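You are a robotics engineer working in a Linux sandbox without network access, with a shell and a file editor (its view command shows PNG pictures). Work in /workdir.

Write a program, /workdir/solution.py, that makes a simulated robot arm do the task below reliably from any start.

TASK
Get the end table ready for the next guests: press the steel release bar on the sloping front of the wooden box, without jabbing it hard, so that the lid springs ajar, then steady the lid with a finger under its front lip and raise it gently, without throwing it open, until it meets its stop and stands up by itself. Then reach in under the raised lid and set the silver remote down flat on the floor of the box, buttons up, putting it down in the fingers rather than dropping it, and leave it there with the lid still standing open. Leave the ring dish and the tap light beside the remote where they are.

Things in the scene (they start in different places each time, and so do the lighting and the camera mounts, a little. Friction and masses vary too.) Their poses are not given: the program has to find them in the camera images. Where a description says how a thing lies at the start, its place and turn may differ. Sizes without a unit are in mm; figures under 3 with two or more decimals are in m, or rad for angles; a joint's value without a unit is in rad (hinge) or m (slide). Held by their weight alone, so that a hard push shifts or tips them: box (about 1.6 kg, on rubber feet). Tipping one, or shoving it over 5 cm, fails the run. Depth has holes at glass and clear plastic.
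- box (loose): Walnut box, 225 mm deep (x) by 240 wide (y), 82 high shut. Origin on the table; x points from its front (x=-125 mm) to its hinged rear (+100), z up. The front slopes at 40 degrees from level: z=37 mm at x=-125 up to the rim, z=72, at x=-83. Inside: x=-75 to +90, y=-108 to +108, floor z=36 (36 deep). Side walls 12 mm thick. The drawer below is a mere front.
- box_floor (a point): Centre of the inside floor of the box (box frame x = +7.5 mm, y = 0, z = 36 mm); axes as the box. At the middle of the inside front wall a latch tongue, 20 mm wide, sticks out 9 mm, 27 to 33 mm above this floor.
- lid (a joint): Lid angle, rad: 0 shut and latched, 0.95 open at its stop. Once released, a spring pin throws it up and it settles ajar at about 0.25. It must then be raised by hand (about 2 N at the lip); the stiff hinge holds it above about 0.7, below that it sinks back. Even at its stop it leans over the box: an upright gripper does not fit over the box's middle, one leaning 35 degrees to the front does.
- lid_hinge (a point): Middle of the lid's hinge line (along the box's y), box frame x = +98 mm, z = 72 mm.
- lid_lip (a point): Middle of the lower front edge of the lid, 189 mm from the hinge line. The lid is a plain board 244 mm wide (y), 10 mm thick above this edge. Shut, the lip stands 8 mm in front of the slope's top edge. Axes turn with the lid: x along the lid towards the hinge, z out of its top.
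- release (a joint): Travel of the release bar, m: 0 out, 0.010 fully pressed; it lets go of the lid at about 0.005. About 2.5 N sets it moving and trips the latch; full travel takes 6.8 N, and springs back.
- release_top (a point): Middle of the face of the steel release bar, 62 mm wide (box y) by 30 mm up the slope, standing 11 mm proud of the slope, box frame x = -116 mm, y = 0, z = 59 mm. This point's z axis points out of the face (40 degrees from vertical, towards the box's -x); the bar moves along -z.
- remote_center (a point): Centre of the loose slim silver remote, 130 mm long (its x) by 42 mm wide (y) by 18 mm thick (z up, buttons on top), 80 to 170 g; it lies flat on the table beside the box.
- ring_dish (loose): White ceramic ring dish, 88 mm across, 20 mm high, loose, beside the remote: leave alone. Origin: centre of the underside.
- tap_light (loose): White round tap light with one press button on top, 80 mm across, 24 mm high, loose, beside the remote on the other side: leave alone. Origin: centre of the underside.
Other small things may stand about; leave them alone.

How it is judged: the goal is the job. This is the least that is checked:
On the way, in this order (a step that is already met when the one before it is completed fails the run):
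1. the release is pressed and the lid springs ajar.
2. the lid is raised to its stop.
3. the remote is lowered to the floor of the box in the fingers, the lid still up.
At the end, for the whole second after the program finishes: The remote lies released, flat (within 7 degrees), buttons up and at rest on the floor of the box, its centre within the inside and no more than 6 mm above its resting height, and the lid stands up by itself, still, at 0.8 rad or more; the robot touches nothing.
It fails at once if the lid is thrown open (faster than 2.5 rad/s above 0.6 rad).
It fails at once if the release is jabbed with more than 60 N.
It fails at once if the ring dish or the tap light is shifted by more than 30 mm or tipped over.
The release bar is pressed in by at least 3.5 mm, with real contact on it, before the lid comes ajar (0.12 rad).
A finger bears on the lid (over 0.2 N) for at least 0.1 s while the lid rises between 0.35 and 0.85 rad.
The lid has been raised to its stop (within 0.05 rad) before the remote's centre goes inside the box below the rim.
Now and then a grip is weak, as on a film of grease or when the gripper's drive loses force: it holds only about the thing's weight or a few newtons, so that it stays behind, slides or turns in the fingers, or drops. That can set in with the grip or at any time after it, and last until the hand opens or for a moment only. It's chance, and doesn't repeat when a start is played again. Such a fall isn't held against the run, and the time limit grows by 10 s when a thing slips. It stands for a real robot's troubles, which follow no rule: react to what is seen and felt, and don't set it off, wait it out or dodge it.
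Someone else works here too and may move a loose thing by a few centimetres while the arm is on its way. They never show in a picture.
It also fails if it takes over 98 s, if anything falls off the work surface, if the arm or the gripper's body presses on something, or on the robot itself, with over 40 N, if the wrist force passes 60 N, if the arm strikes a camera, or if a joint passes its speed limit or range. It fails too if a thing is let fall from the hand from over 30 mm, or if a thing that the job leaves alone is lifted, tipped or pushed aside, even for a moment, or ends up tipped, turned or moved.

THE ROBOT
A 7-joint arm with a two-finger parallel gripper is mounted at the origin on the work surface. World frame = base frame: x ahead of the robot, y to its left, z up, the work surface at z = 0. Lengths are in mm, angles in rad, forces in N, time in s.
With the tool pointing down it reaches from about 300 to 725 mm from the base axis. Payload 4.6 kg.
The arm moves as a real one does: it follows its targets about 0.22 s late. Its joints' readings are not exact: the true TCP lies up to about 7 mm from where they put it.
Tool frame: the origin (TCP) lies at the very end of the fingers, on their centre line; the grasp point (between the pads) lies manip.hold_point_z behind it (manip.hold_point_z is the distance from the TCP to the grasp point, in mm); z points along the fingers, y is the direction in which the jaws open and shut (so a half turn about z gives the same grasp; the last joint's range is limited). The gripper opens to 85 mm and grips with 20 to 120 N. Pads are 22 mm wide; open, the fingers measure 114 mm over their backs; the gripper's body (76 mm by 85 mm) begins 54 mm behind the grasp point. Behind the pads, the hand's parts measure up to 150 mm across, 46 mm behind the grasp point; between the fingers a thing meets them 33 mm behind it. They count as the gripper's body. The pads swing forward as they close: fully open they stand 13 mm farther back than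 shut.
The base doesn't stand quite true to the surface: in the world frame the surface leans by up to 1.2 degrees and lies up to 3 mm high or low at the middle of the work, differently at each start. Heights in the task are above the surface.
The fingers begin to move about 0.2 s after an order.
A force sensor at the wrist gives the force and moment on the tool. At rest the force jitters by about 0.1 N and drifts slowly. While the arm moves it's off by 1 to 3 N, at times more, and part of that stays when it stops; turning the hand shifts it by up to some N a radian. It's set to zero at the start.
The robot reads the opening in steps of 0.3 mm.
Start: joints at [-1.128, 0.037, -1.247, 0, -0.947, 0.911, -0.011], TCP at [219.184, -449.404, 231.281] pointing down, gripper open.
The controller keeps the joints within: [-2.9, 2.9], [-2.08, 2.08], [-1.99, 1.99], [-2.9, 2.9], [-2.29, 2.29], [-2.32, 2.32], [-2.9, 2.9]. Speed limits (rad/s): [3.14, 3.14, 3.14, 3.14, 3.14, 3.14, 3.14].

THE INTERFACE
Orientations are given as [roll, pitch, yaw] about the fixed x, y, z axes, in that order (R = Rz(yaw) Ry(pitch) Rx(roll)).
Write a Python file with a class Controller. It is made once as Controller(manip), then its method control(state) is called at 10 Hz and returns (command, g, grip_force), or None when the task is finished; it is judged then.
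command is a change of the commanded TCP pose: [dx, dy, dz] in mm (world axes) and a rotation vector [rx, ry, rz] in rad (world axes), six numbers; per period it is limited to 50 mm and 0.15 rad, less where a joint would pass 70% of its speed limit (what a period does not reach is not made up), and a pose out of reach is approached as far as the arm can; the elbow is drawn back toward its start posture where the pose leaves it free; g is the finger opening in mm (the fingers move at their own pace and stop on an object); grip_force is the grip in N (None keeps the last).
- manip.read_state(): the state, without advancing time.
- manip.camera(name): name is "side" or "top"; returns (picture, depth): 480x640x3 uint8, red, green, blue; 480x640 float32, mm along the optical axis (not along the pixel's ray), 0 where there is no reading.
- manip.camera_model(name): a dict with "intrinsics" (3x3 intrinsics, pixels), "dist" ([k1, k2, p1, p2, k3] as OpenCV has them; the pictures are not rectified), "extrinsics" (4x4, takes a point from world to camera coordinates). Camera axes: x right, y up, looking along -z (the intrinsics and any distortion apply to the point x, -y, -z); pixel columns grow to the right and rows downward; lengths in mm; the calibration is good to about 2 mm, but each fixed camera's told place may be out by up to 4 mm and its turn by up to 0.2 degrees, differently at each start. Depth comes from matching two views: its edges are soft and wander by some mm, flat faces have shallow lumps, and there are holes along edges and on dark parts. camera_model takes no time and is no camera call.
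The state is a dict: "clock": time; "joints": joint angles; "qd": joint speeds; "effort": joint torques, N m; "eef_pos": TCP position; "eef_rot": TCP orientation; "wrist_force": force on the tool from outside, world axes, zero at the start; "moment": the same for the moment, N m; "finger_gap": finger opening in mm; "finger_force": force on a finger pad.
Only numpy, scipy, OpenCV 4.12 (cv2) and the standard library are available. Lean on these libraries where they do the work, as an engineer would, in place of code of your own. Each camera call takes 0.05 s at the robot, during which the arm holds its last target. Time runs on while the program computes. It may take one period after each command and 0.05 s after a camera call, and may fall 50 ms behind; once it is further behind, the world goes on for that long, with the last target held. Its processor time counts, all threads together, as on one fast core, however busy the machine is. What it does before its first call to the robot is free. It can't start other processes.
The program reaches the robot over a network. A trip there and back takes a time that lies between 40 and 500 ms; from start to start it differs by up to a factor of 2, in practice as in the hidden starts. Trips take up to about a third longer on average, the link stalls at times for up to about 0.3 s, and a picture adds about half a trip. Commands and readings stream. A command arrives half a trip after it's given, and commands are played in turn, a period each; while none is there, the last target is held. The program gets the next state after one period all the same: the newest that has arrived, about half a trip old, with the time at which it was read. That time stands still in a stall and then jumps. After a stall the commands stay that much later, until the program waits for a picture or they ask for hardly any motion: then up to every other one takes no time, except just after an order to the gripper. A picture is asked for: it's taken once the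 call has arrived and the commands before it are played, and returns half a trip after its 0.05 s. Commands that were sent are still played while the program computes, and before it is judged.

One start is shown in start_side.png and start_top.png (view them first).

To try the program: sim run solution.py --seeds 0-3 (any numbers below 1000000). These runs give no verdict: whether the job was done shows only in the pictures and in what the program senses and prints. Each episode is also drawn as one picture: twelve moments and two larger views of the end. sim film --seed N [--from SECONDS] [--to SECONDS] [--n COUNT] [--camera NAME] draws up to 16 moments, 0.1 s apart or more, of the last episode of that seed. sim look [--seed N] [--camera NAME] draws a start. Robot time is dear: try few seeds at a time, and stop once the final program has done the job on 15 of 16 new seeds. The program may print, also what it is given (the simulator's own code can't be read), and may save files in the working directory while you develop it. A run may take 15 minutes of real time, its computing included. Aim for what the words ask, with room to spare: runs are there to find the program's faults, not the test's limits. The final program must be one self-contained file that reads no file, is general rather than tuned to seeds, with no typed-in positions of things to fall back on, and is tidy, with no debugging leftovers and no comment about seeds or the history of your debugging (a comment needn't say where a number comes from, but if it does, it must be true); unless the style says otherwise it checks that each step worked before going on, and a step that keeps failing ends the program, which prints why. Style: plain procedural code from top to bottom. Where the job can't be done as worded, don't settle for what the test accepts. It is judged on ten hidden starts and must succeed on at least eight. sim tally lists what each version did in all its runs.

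View /workdir/start_side.png

View /workdir/start_top.png

```bash
cd /workdir; ls -la; sim --help; sim run --help; sim look --help; sim film --help; nproc; python3 -V; python3 -c "import matplotlib"
```

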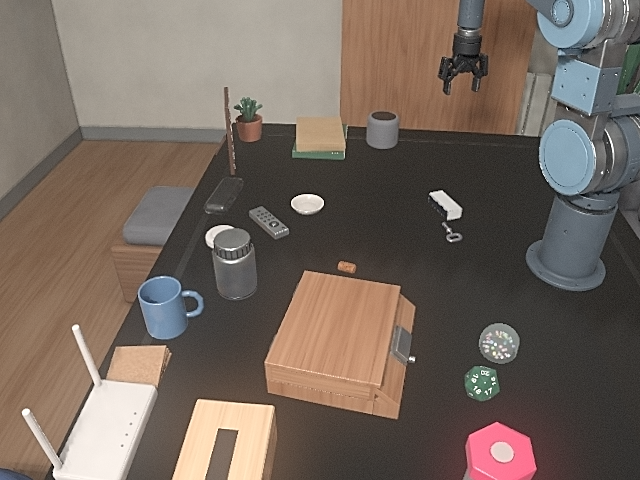

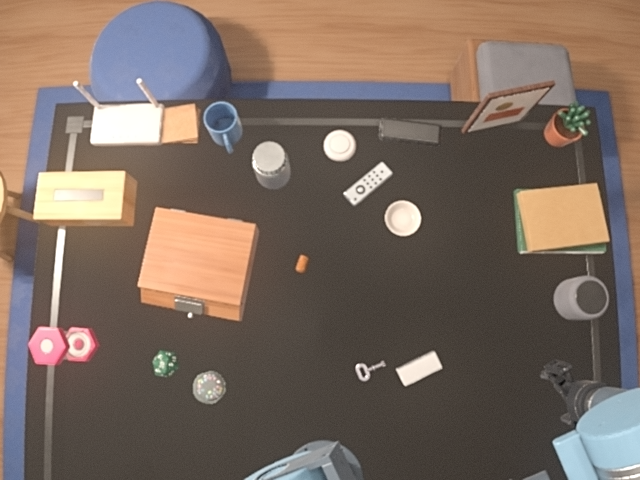

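```text
total 852
drwxr-xr-x  3 agent agent   4096 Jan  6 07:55 .
drwxr-xr-x 23 root  root    4096 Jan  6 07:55 ..
drwxr-xr-x  2 agent agent   4096 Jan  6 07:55 pics
-rw-r--r--  1 agent agent 449002 Jan  1  1970 start_side.png
-rw-r--r--  1 agent agent 406653 Jan  1  1970 start_top.png
usage: sim [-h] {run,look,film,tally} ...

positional arguments:
  {run,look,film,tally}

options:
  -h, --help            show this help message and exit
usage: sim run [-h] [--seeds SEEDS] [--film] program

positional arguments:
  program

options:
  -h, --help     show this help message and exit
  --seeds SEEDS
  --film
usage: sim look [-h] [--seed SEED] [--camera CAMERA]

options:
  -h, --help       show this help message and exit
  --seed SEED
  --camera CAMERA
usage: sim film [-h] [--seed SEED] [--from START] [--to STOP] [--n N]
                [--camera CAMERA]

options:
  -h, --help       show this help message and exit
  --seed SEED
  --from START
  --to STOP
  --n N
  --camera CAMERA
4
Python 3.13.15
Traceback (most recent call last):
  File "<string>", line 1, in <module>
    import matplotlib
ModuleNotFoundError: No module named 'matplotlib'
```

```bash
cd /workdir; mkdir -p data; cat > cap.py <<'E'
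import numpy as np, pickle, time, os
class Controller:
    def __init__(s, manip):
        s.m=manip
    def control(s, st):
        m=s.m
        d={'state':st,'hp':m.hold_point_z}
        for n in ('side','top'):
            d[n]=[m.camera(n) for _ in range(2)]
            d[n+'_m']=m.camera_model(n)
        i=len(os.listdir('/workdir/data'))
        pickle.dump(d,open('/workdir/data/c%03d.pkl'%i,'wb'))
        print(i,st,m.hold_point_z,d['side_m'],d['top_m'],m.read_state()['clock'],[a for a in dir(m) if a[0]!='_'])
        return None
E
sim run cap.py --seeds 0; sim look --seed 1; ls pics data; sim tally
```

```text
seed 0: ran (2.57 s, 0.05 s of it while the program computed)
  peaks (forces smoothed over 0.04 s; joint_speed as a share of its limit): {'wrist_N': 0.03, 'joint_speed': 0.0}
  printed:
    0 {'clock': 0.0, 'joints': array([-1.12830357e+00,  3.71273850e-02, -1.24720049e+00,  6.09891819e-05,
           -9.47189195e-01,  9.10682878e-01, -1.12895801e-02]), 'qd': array([-0.00132419, -0.00149608, -0.00142753,  0.000155  ,  0.00133982,
            0.0024975 ,  0.0001159 ]), 'effort': array([-3.09189400e-01, -5.52684771e+01,  4.82173253e+01, -2.45040684e+00,
            5.29650094e+00,  1.80924271e-02,  2.39205126e-02]), 'eef_pos': array([ 219.12664315, -449.22102812,  231.04876301]), 'eef_rot': array([-3.14152732e+00,  6.06600776e-04, -1.11703061e+00]), 'wrist_force': array([0., 0., 0.]), 'moment': array([-0.00301075, -0.00194746, -0.00452864]), 'finger_force': 0.0, 'finger_gap': 85.43999999999998} 18.700000000000003 {'intrinsics': array([[516.23119303,   0.        , 323.46227082],
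           [  0.        , 516.23119303, 235.7756893 ],
           [  0.        ,   0.        ,   1.        ]]), 'dist': array([-0.14126658,  0.        ,  0.        ,  0.        ,  0.        ]), 'extrinsics': array([[-9.94224602e-01, -1.06259135e-01,  1.50478005e-02,
             5.76215265e+02],
           [ 7.37814341e-02, -5.74948436e-01,  8.14856181e-01,
            -9.40666729e+01],
           [-7.79342040e-02,  8.11260311e-01,  5.79467831e-01,
            -1.15455056e+03],
           [ 0.00000000e+00,  0.00000000e+00,  0.00000000e+00,
             1.00000000e+00]])} {'intrinsics': array([[492.97927723,   0.        , 314.11897209],
           [  0.        , 492.97927723, 235.23578483],
           [  0.        ,   0.        ,   1.        ]]), 'dist': array([-0.1384407,  0.       ,  0.       ,  0.       ,  0.       ]), 'extrinsics': array([[-5.87002225e-03, -9.99940316e-01, -9.21456284e-03,
             1.74897462e+01],
           [ 9.81440467e-01, -7.52721457e-03,  1.91619284e-01,
            -5.79887966e+02],
           [-1.91677207e-01, -7.91873540e-03,  9.81426076e-01,
            -1.10393233e+03],
           [ 0.00000000e+00,  0.00000000e+00,  0.00000000e+00,
             1.00000000e+00]])} 1.1667 ['Unreachable', 'camera', 'camera_model', 'hold_point_z', 'read_state']
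1 run
picture: /workdir/pics/look_1.png
data:
c000.pkl

pics:
look_1.png
version 1, cap.py: 1 runs, on seeds 0; peak wrist force 0 N, highest fall 0 mm, largest shift of a thing to be left alone 0 mm
The program as it stands hasn't run.
```

```bash
cd /workdir; sed -i 's/^        print.*/        print(i)/' cap.py; sim run cap.py --seeds 1-11 | grep -v peaks | tr '\n' ' '; cat > mont.py <<'E'
import pickle,cv2,numpy as np,glob
fs=sorted(glob.glob('data/c*.pkl'))
for n in('top','side'):
  for k in range(0,len(fs),6):
    ims=[pickle.load(open(f,'rb'))[n][0][0][...,::-1] for f in fs[k:k+6]]
    cv2.imwrite(f'pics/m_{n}{k}.png',np.vstack([np.hstack(ims[:3]),np.hstack(ims[3:])]))
E
python3 mont.py; ls data pics
```

```text
seed 1: ran (2.21 s, 0.07 s of it while the program computed)   printed:     1 seed 2: ran (2.26 s)   printed:     4 seed 3: ran (2.38 s, 0.05 s of it while the program computed)   printed:     3 seed 4: ran (2.23 s, 0.07 s of it while the program computed)   printed:     2 seed 5: ran (2.7 s)   printed:     5 seed 6: ran (2.31 s)   printed:     6 seed 7: ran (2.07 s)   printed:     7 seed 8: ran (2.48 s)   printed:     8 seed 9: ran (2.19 s)   printed:     9 seed 10: ran (2.34 s)   printed:     11 seed 11: ran (2.18 s)   printed:     10 11 run data:
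c000.pkl
c001.pkl
c002.pkl
c003.pkl
c004.pkl
c005.pkl
c006.pkl
c007.pkl
c008.pkl
c009.pkl
c010.pkl
c011.pkl

pics:
look_1.png
m_side0.png
m_side6.png
m_top0.png
m_top6.png
```

View /workdir/pics/m_top0.png

View /workdir/pics/m_top6.png

View /workdir/pics/m_side0.png

View /workdir/pics/m_side6.png

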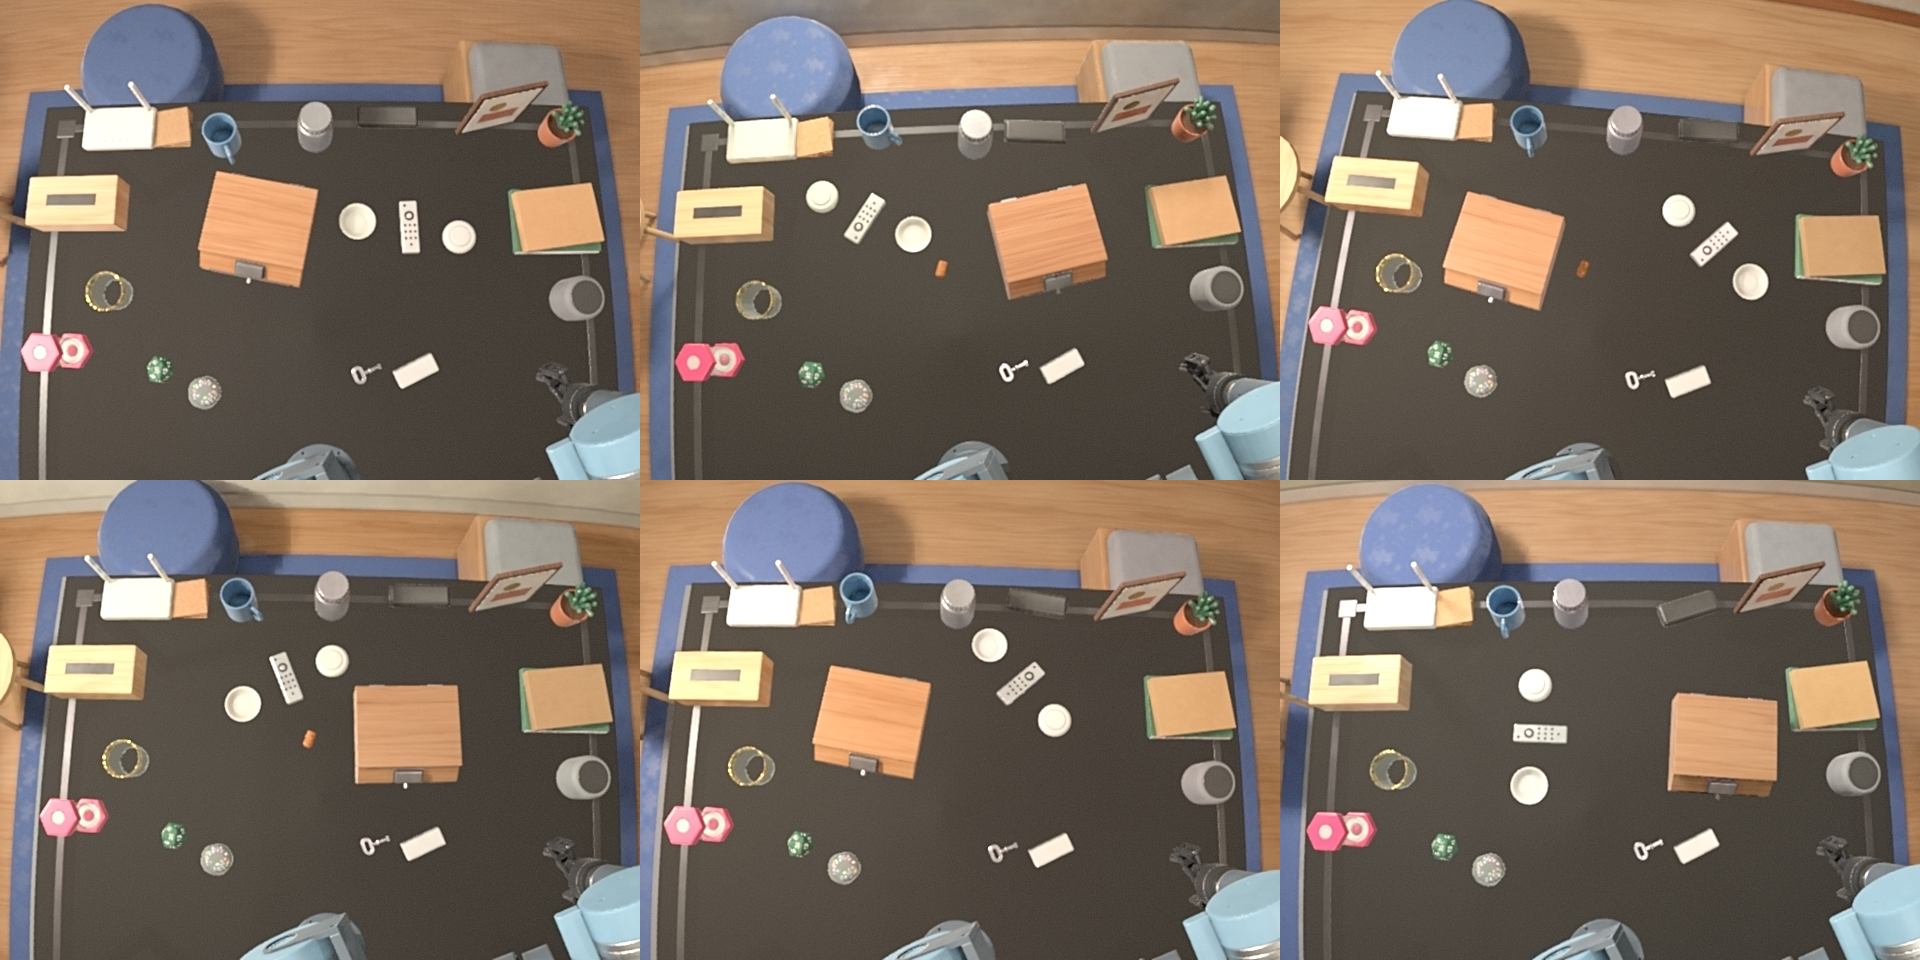

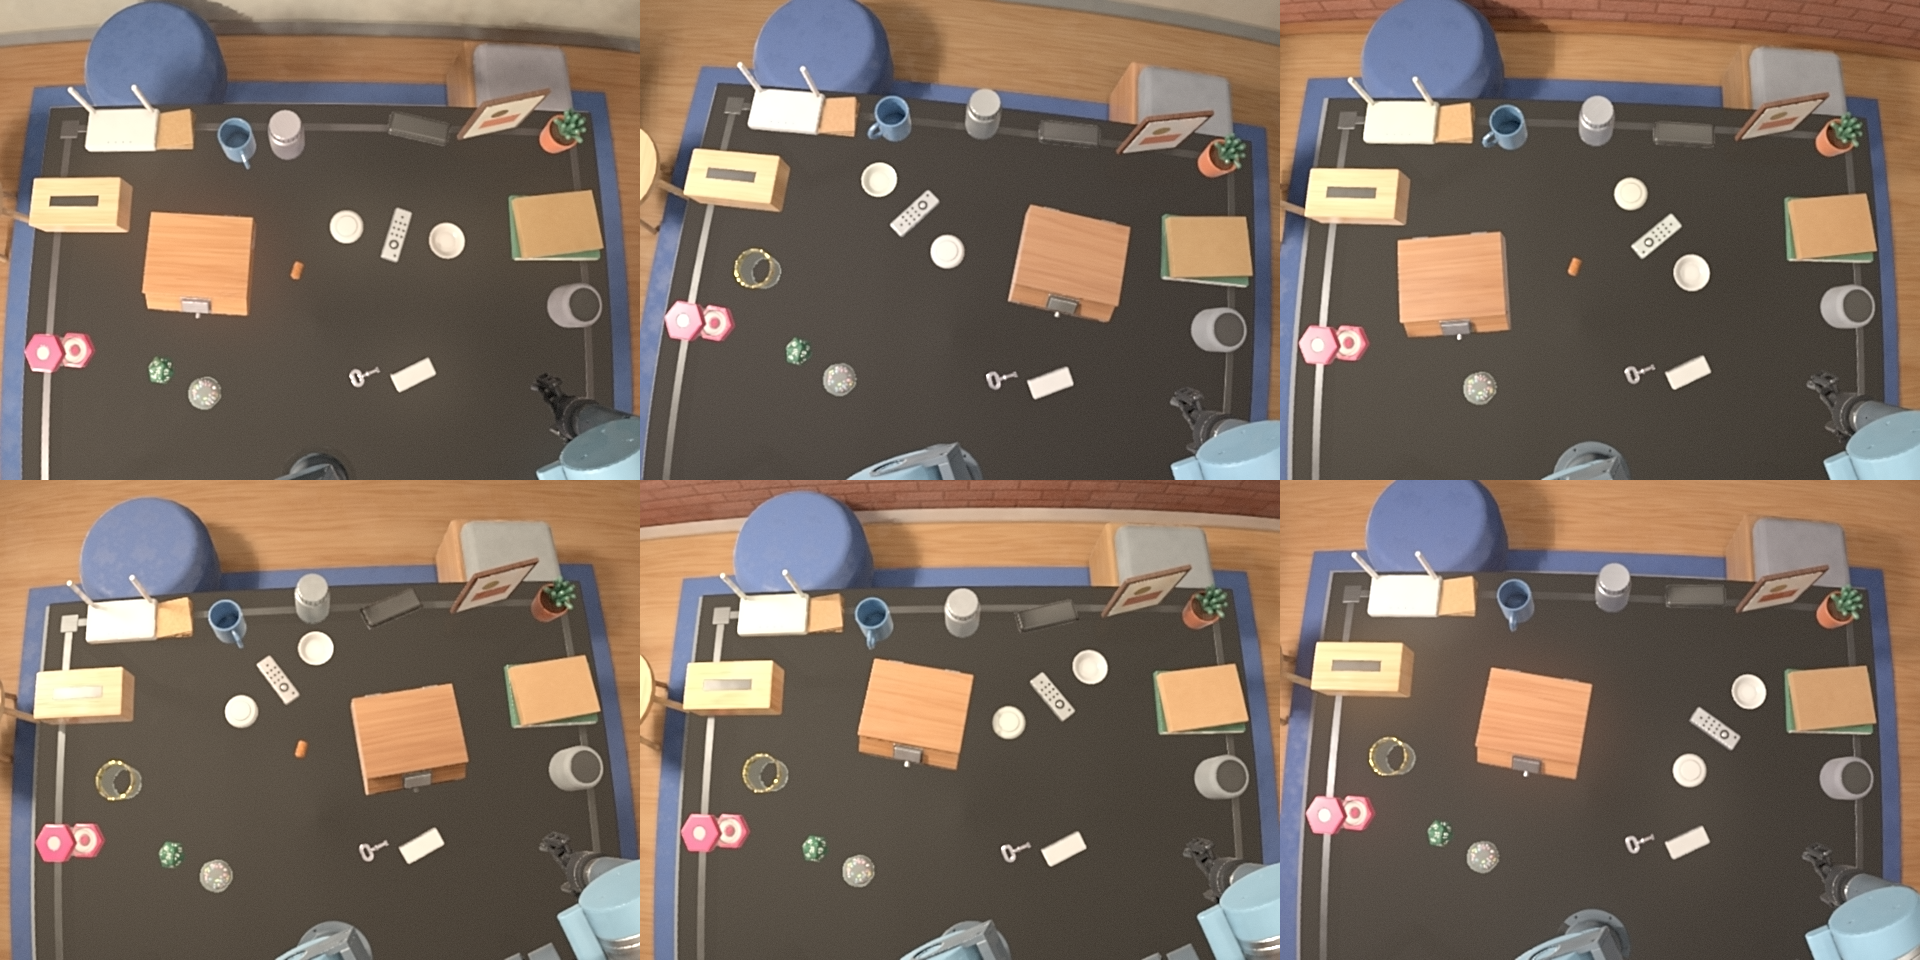

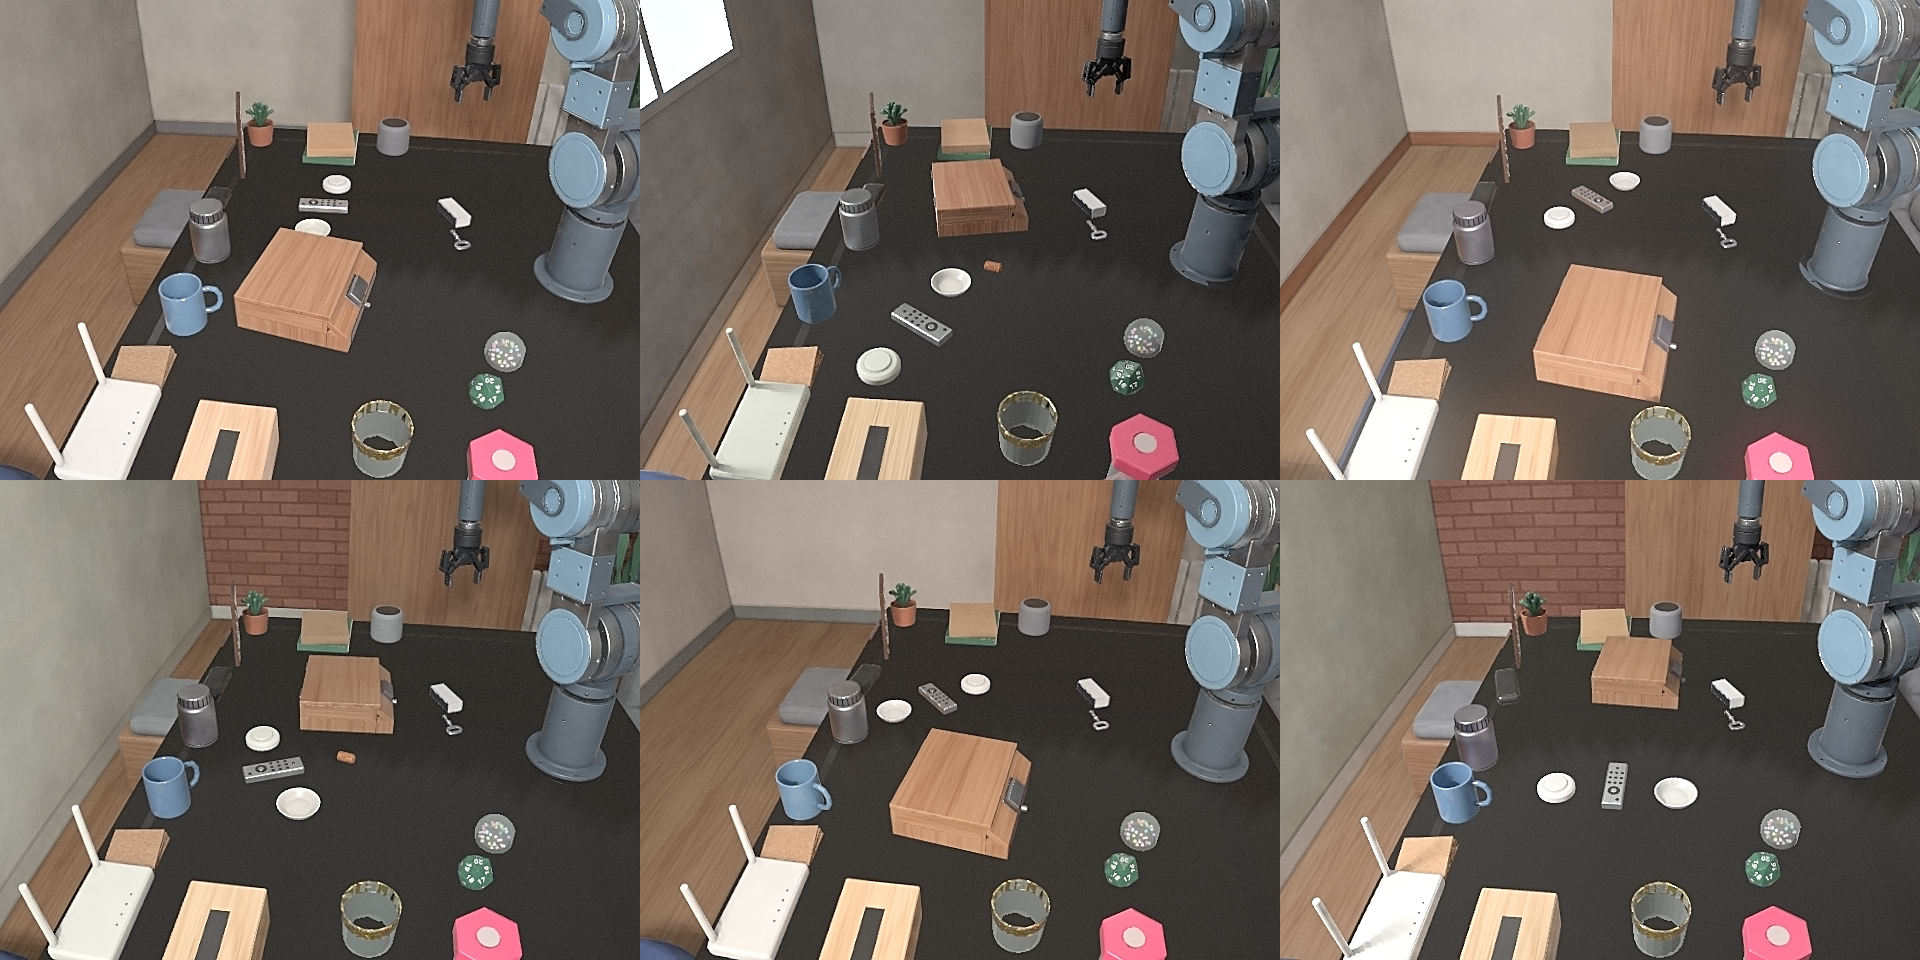

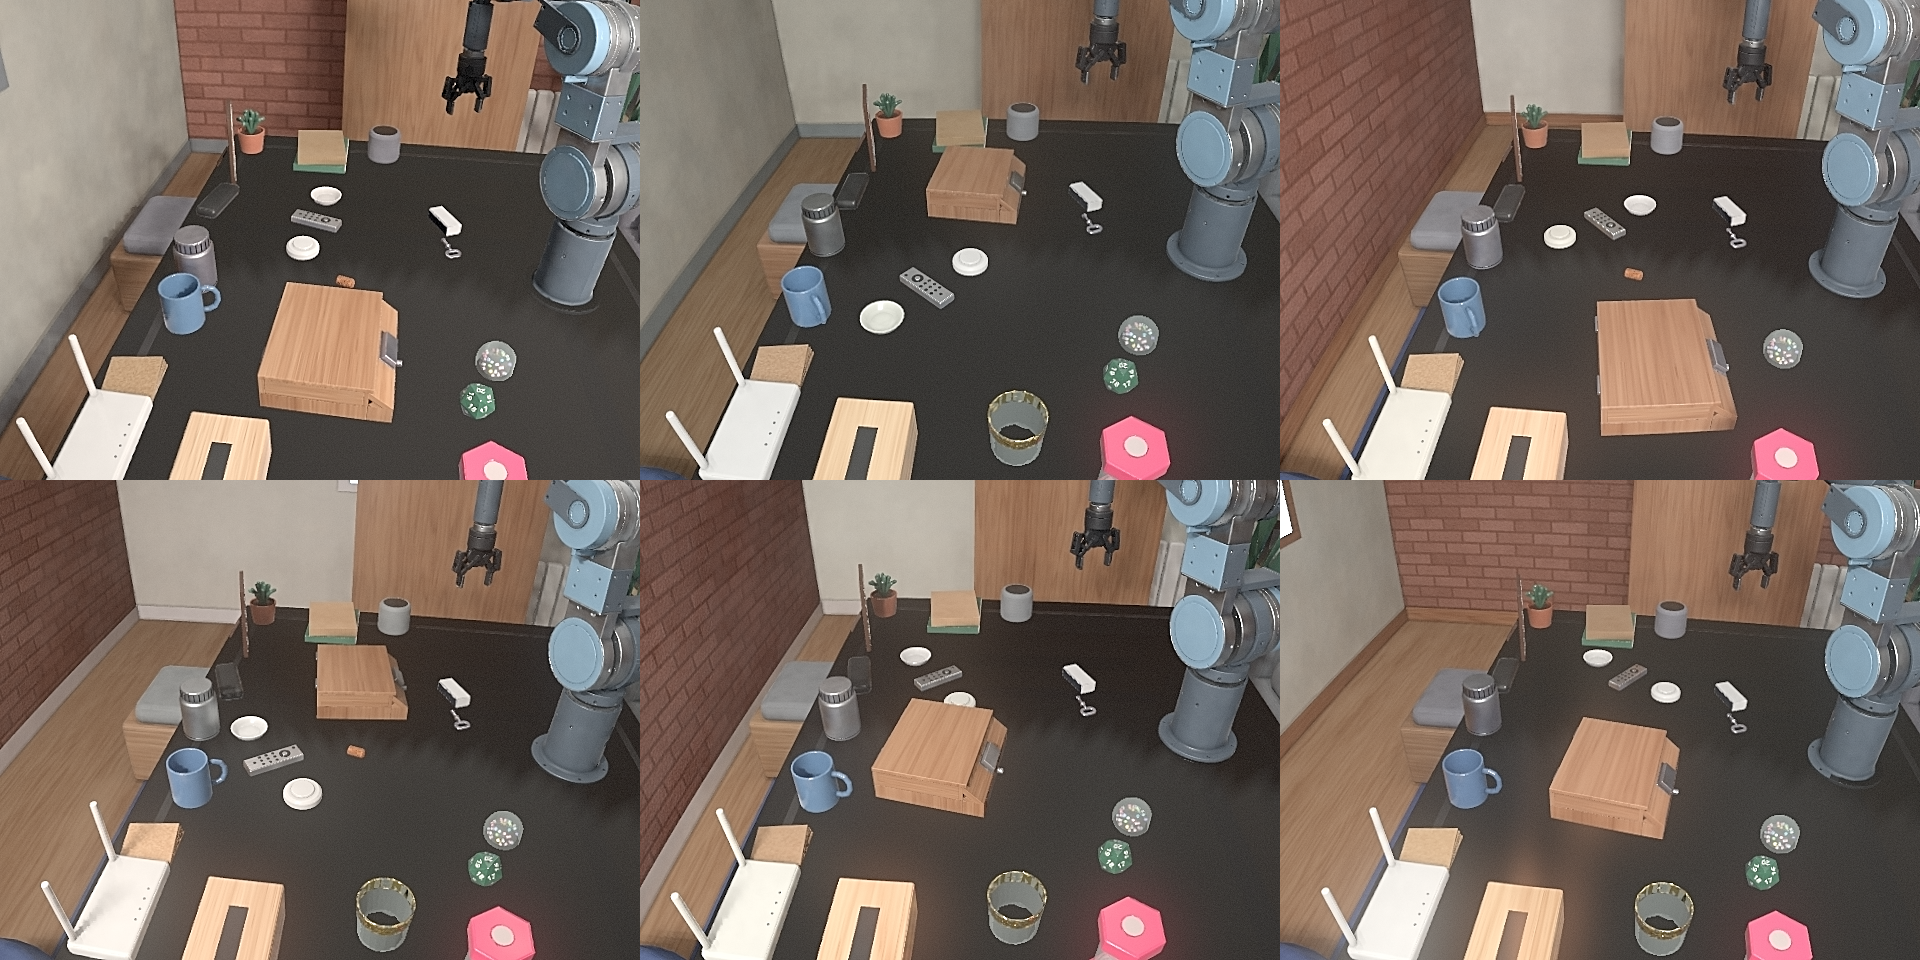

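```bash
cd /workdir; cat > hm.py <<'E'
import pickle,cv2,numpy as np,glob
def cloud(depth,m):
    v,u=np.mgrid[:480,:640]
    n=cv2.undistortPointsIter(np.stack([u,v],-1).reshape(-1,1,2).astype(np.float64),m['intrinsics'],m['dist'],None,None,(3,20,1e-6)).reshape(480,640,2)
    pc=np.dstack([n[...,0]*depth,-n[...,1]*depth,-depth])
    T=np.linalg.inv(m['extrinsics'])
    return pc@T[:3,:3].T+T[:3,3]
if __name__=='__main__':
  out=[]
  for i in (0,5):
    d=pickle.load(open('data/c%03d.pkl'%i,'rb'))
    row=[]
    for n in('top','side'):
        print(np.linalg.inv(d[n+'_m']['extrinsics'])[:3,3])
        P=cloud(d[n][0][1],d[n+'_m']);P2=cloud(d[n][1][1],d[n+'_m'])
        ok=d[n][0][1]>0
        print(np.median(np.abs(P-P2)[ok][:,2]))
        im=cv2.applyColorMap(np.clip((P[...,2]+15)*2.3,0,255).astype(np.uint8),cv2.COLORMAP_TURBO);im[~ok]=0
        row.append(cv2.resize(im,None,fx=1.5,fy=1.5,interpolation=0))
    out.append(np.hstack(row))
  cv2.imwrite('pics/h.png',np.vstack(out))
E
python3 hm.py
```

View /workdir/pics/h.png

```text
[ 357.629516      4.38201318 1194.70685352]
3.9343109142389494
[489.848788   943.78569351 737.00494515]
2.45440975555789
[ 351.5459602    19.27424802 1205.39523453]
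3.960904625805142
[473.51490333 950.46659804 757.72999904]
2.3905176301350366
```

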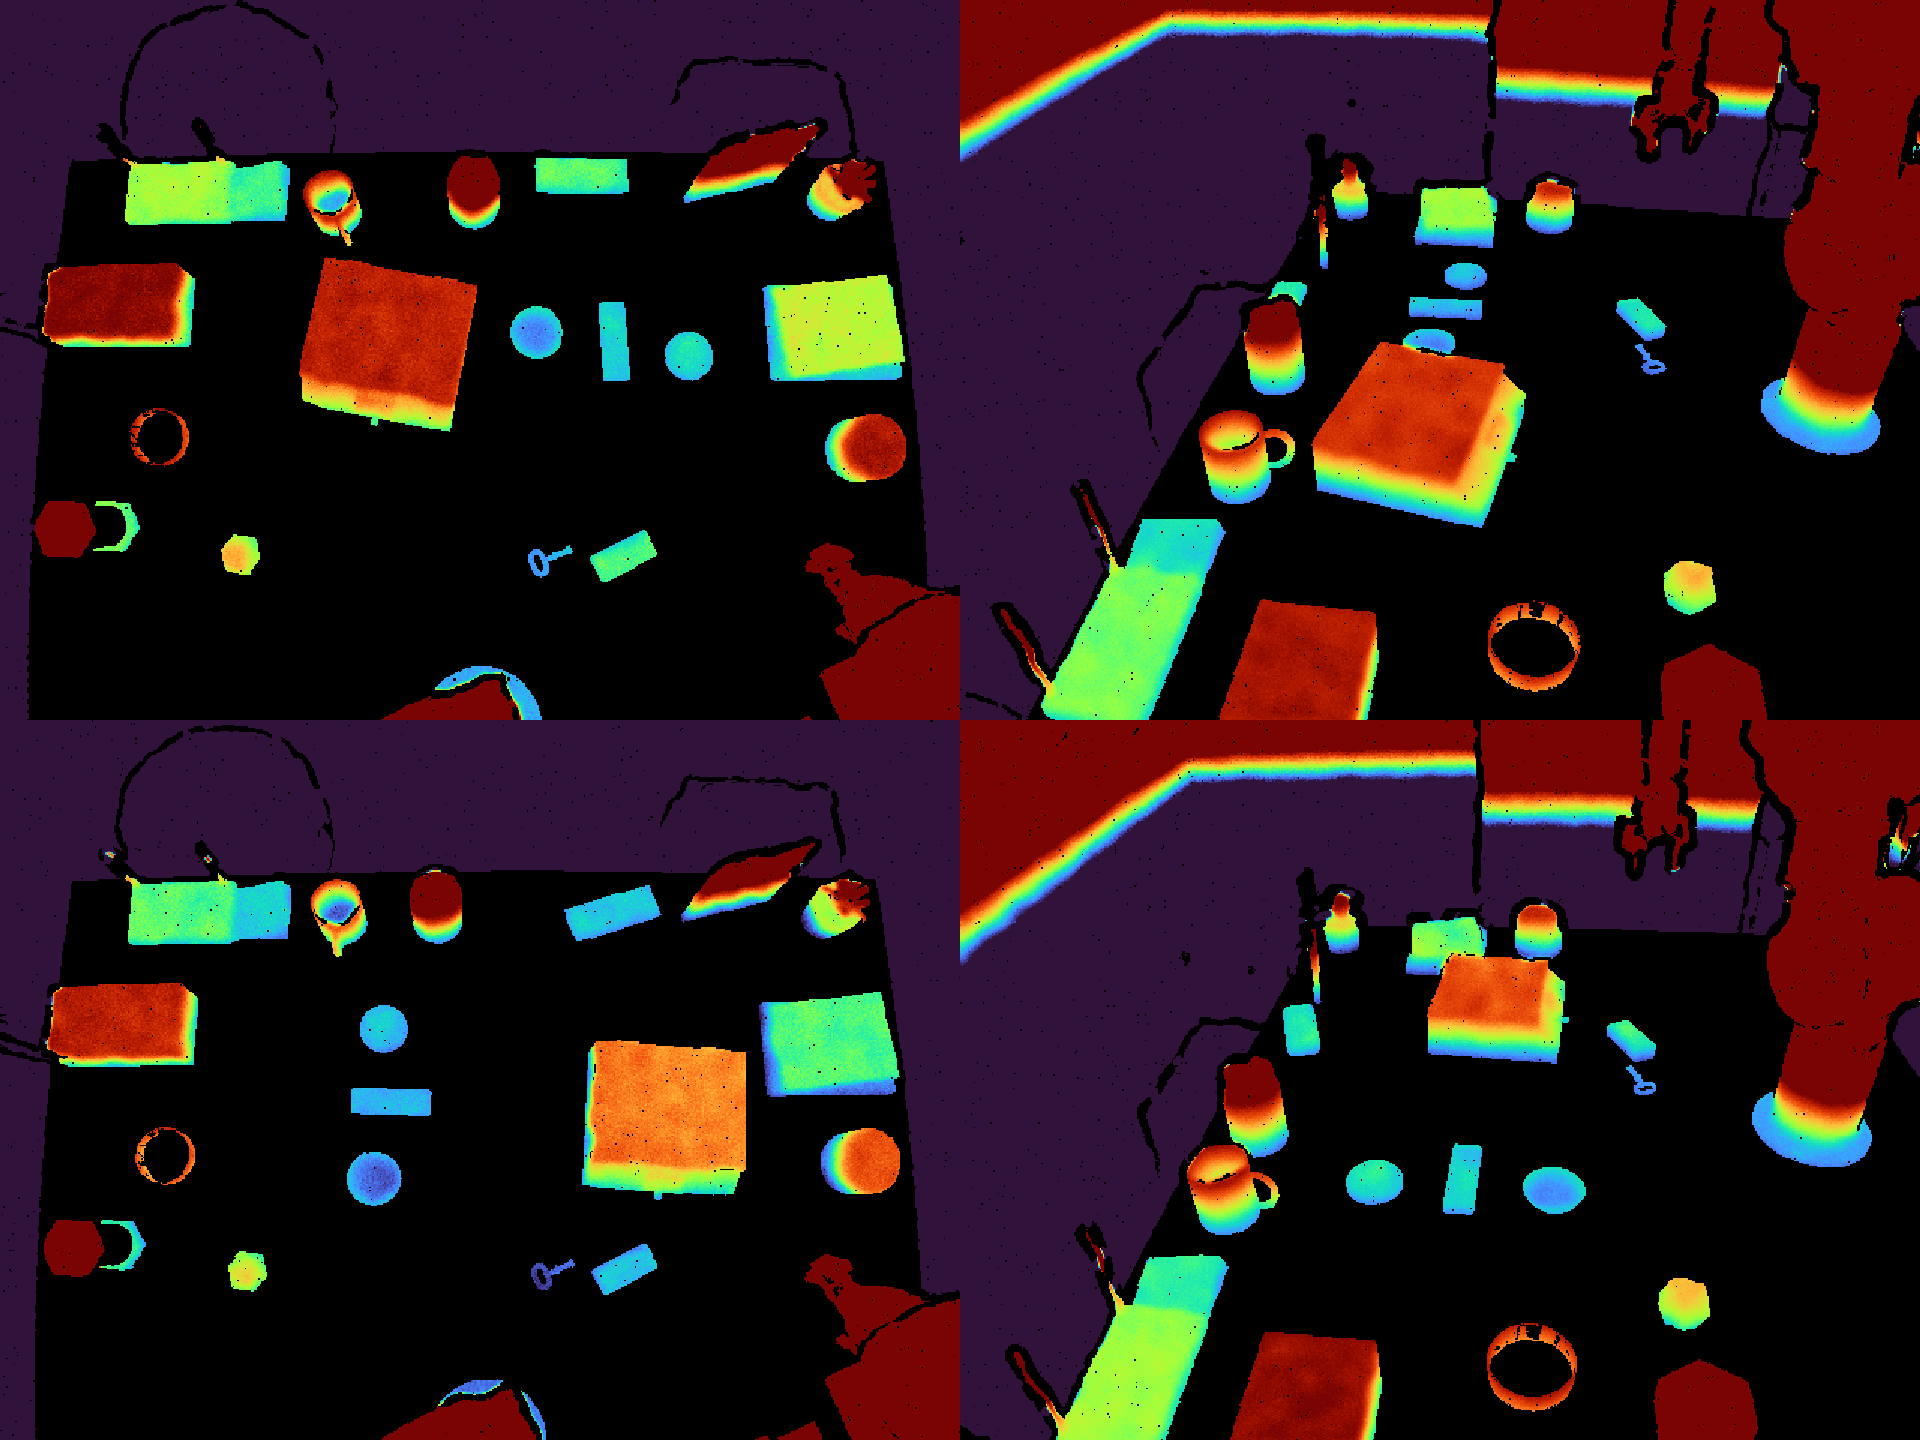

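```bash
cd /workdir; cat > exp1.py <<'E'
import numpy as np, pickle
from scipy.spatial.transform import Rotation as Ro
def tool(yaw,lean): return Ro.from_euler('z',yaw)*Ro.from_euler('y',-lean)*Ro.from_euler('x',np.pi)
class Controller:
    def __init__(s, m): s.m=m; s.g=None; s.log=[]; s.pics=[]; s.gap=0
    def control(s, st):
        s.st=st
        if s.g is None:
            s.p=st['eef_pos'].copy(); s.r=Ro.from_euler('xyz',st['eef_rot']); s.g=s.run()
        c=next(s.g,None)
        s.log.append((st,s.p.copy(),s.r.as_rotvec(),s.gap))
        if c is None: pickle.dump((s.log,s.pics),open('/workdir/exp1.pkl','wb'))
        return c
    def step(s,p,r):
        c=np.r_[p-s.p,(r*s.r.inv()).as_rotvec()]; s.p=p; s.r=r
        yield c,s.gap,40
    def move(s,p,r,v=250):
        p=np.array(p,float);p0,r0=s.p,s.r; w=(r*r0.inv()).as_rotvec()
        n=int(max(np.linalg.norm(p-p0)/v,np.linalg.norm(w)/.7)*15)+3
        for i in range(1,n+1):
            t=i/n;t=t*t*(3-2*t)
            yield from s.step(p0+t*(p-p0),Ro.from_rotvec(w*t)*r0)
        for i in range(8): yield from s.step(s.p,s.r)
        print(round(s.st['clock'],1),p,(s.st['eef_pos']-p).round(2),s.st['joints'].round(2),s.st['wrist_force'].round(1))
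    def pic(s):
        s.pics.append({n:(s.m.camera(n),s.m.camera_model(n)) for n in('top','side')}|{'st':s.st})
    def run(s):
        d=np.radians
        yield from s.move([450,-100,250],tool(0,d(40)))
        s.pic()
        yield from s.move([450,100,200],tool(0,d(55)))
        s.pic()
        yield from s.move([550,-200,250],tool(d(70),d(35)))
        yield from s.move([550,-200,250],tool(d(-100),d(35)))
        s.pic()
        s.gap=68
        yield from s.move([440,-120,100],tool(0,d(35)))
        yield from s.move([440,-120,25],tool(0,d(35)))
        s.pic()
        f0=s.st['wrist_force']
        for i in range(100):
            f=s.st['wrist_force']-f0
            if i>20: print(round(s.st['clock'],2),s.p[2].round(2),s.st['eef_pos'][2].round(2),f.round(1))
            if f[2]>5: break
            yield from s.step(s.p-[0,0,.5],s.r)
        for i in range(8):
            yield from s.step(s.p,s.r);print(round(s.st['clock'],2),s.p[2].round(2),s.st['eef_pos'][2].round(2),(s.st['wrist_force']-f0).round(1))
        yield from s.move([440,-120,100],tool(0,d(35)))
E
sim run exp1.py --seeds 0
```

```text
seed 0: stopped at 34.53 s: the force at the wrist passed 60 N (34.53 s)
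  peaks (forces smoothed over 0.04 s; joint_speed as a share of its limit): {'wrist_N': 60.74, 'joint_speed': 0.69}
  printed:
    3.7 [ 450. -100.  250.] [ 0.03 -0.3   0.25] [-0.72 -0.82 -1.98  0.44 -1.45 -0.02 -0.66] [-3.8 -1.8 -2.3]
    6.7 [450. 100. 200.] [ 27.35 -25.03  26.08] [ 0.63 -0.38 -1.99 -0.64 -2.28 -1.43  0.89] [-2.9 -1.8 -2.9]
    11.1 [ 550. -200.  250.] [ 14.71 -13.83  13.59] [-0.78  0.62 -0.57  0.56 -1.19  0.89 -1.69] [-4.4 -6.2 -1.9]
    18.4 [ 550. -200.  250.] [ 16.18 -14.76  14.14] [ 0.01  0.41 -0.92 -0.53 -0.81  1.09  1.67] [ 2.3 -2.1 -1.6]
    23.9 [ 440. -120.  100.] [ 15.68 -14.67  13.56] [-0.56 -0.47 -1.98  0.25 -1.42 -0.24 -0.54] [-3.4 -1.5 -1.8]
    25.4 [ 440. -120.   25.] [ 16.15 -14.99  14.72] [-0.58 -0.22 -1.99  0.31 -1.61 -0.66 -0.65] [-3.6 -1.6 -1.6]
    28.22 14.5 30.84 [-0.2  0.3  0. ]
    28.33 14.0 30.26 [ 0.1  0.3 -0. ]
    28.42 13.5 29.84 [-0.3  0.3  0.4]
    28.42 13.0 29.84 [-0.3  0.3  0.4]
    28.42 12.5 29.84 [-0.3  0.3  0.4]
    28.73 12.0 28.26 [ 0.1  0.3 -0.1]
    28.8 11.5 27.93 [0.2 0.1 0.1]
    28.93 11.0 27.38 [ 0.1  0.2 -0. ]
    29.01 10.5 27.05 [0.3 0.3 0.1]
    29.12 10.0 26.51 [0.3 0.2 0.1]
    29.23 9.5 26.03 [-0.2 -0.3 -0.2]
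    29.32 9.0 25.52 [ 0.2 -0.1  0.4]
    29.42 8.5 25.03 [0.1 0.  0.3]
    29.52 8.0 24.54 [-0.1  0.5  0.1]
    29.62 7.5 24.01 [-0.   0.4 -0.3]
    29.73 7.0 23.51 [ 0.1  0.2 -0. ]
    29.82 6.5 23.0 [0.1 0.4 0.1]
    29.93 6.0 22.47 [0.1 0.3 0. ]
    30.01 5.5 22.09 [0.1 0.2 0. ]
    30.13 5.0 21.48 [-0.2  0.1 -0. ]
    30.15 4.5 21.39 [-0.2 -0.1  0.2]
    30.31 4.0 20.6 [0.1 0.1 0.1]
    30.43 3.5 19.98 [ 0.1 -0.3  0. ]
    30.53 3.0 19.47 [0.2 0.  0.3]
    30.62 2.5 19.06 [-0.1  0.2  0.3]
    30.72 2.0 18.56 [-0.2  0.3  0. ]
    30.82 1.5 18.02 [0.2 0.  0.1]
    30.93 1.0 17.47 [0.1 0.  0.2]
    31.02 0.5 17.06 [0.  0.2 0. ]
    31.12 0.0 16.52 [-0.  -0.   0.2]
    31.23 -0.5 16.02 [0.2 0.2 0.3]
    31.32 -1.0 15.56 [0.2 0.2 0.1]
    31.43 -1.5 14.97 [ 0.1 -0.1  0. ]
    31.52 -2.0 14.51 [ 0.1  0.1 -0.1]
    31.63 -2.5 13.97 [0.1 0.2 0.1]
    31.72 -3.0 13.56 [0.1 0.3 0. ]
    31.82 -3.5 13.06 [0.3 0.2 0.2]
    31.82 -4.0 13.06 [0.3 0.2 0.2]
    32.02 -4.5 12.06 [0.  0.1 0.3]
    32.11 -5.0 11.59 [ 0.1  0.2 -0. ]
    32.23 -5.5 11.01 [-0.1  0.2  0.1]
    32.33 -6.0 10.47 [-0.   0.1  0. ]
    32.43 -6.5 9.97 [ 0.1  0.  -0. ]
    32.53 -7.0 9.47 [ 0.1  0.1 -0.1]
    32.62 -7.5 9.01 [-0.1  0.1 -0. ]
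    32.73 -8.0 8.47 [-0.  -0.   0.1]
    32.82 -8.5 8.05 [0.1 0.1 0.3]
    32.92 -9.0 7.56 [-0.  0.  0.]
    33.02 -9.5 7.02 [0.1 0.2 0. ]
    33.12 -10.0 6.51 [-0.1  0.4  0.2]
    33.22 -10.5 6.06 [0.3 0.3 0.4]
    33.33 -11.0 5.47 [0.  0.2 0. ]
    33.43 -11.5 4.97 [0.3 0.  0.4]
    33.52 -12.0 4.51 [-0.   0.3  0.2]
    33.62 -12.5 4.01 [-0.   0.6  0.1]
    33.73 -13.0 3.52 [-0.1  0.3  0.2]
    33.83 -13.5 3.01 [0.3 0.1 0.3]
    33.91 -14.0 2.6 [ 0.3 -0.1  0.2]
    34.03 -14.5 1.97 [-0.2  0.1  0.2]
    34.13 -15.0 1.51 [-1.5  0.4  5.1]
    34.23 -15.0 1.25 [-7.3  0.5 19.8]
    34.33 -15.0 1.04 [-14.    1.1  34.8]
    34.42 -15.0 0.93 [-19.6   1.4  44.9]
seed 0 drawn, picture: /workdir/pics/film_13_0.png
1 run
```

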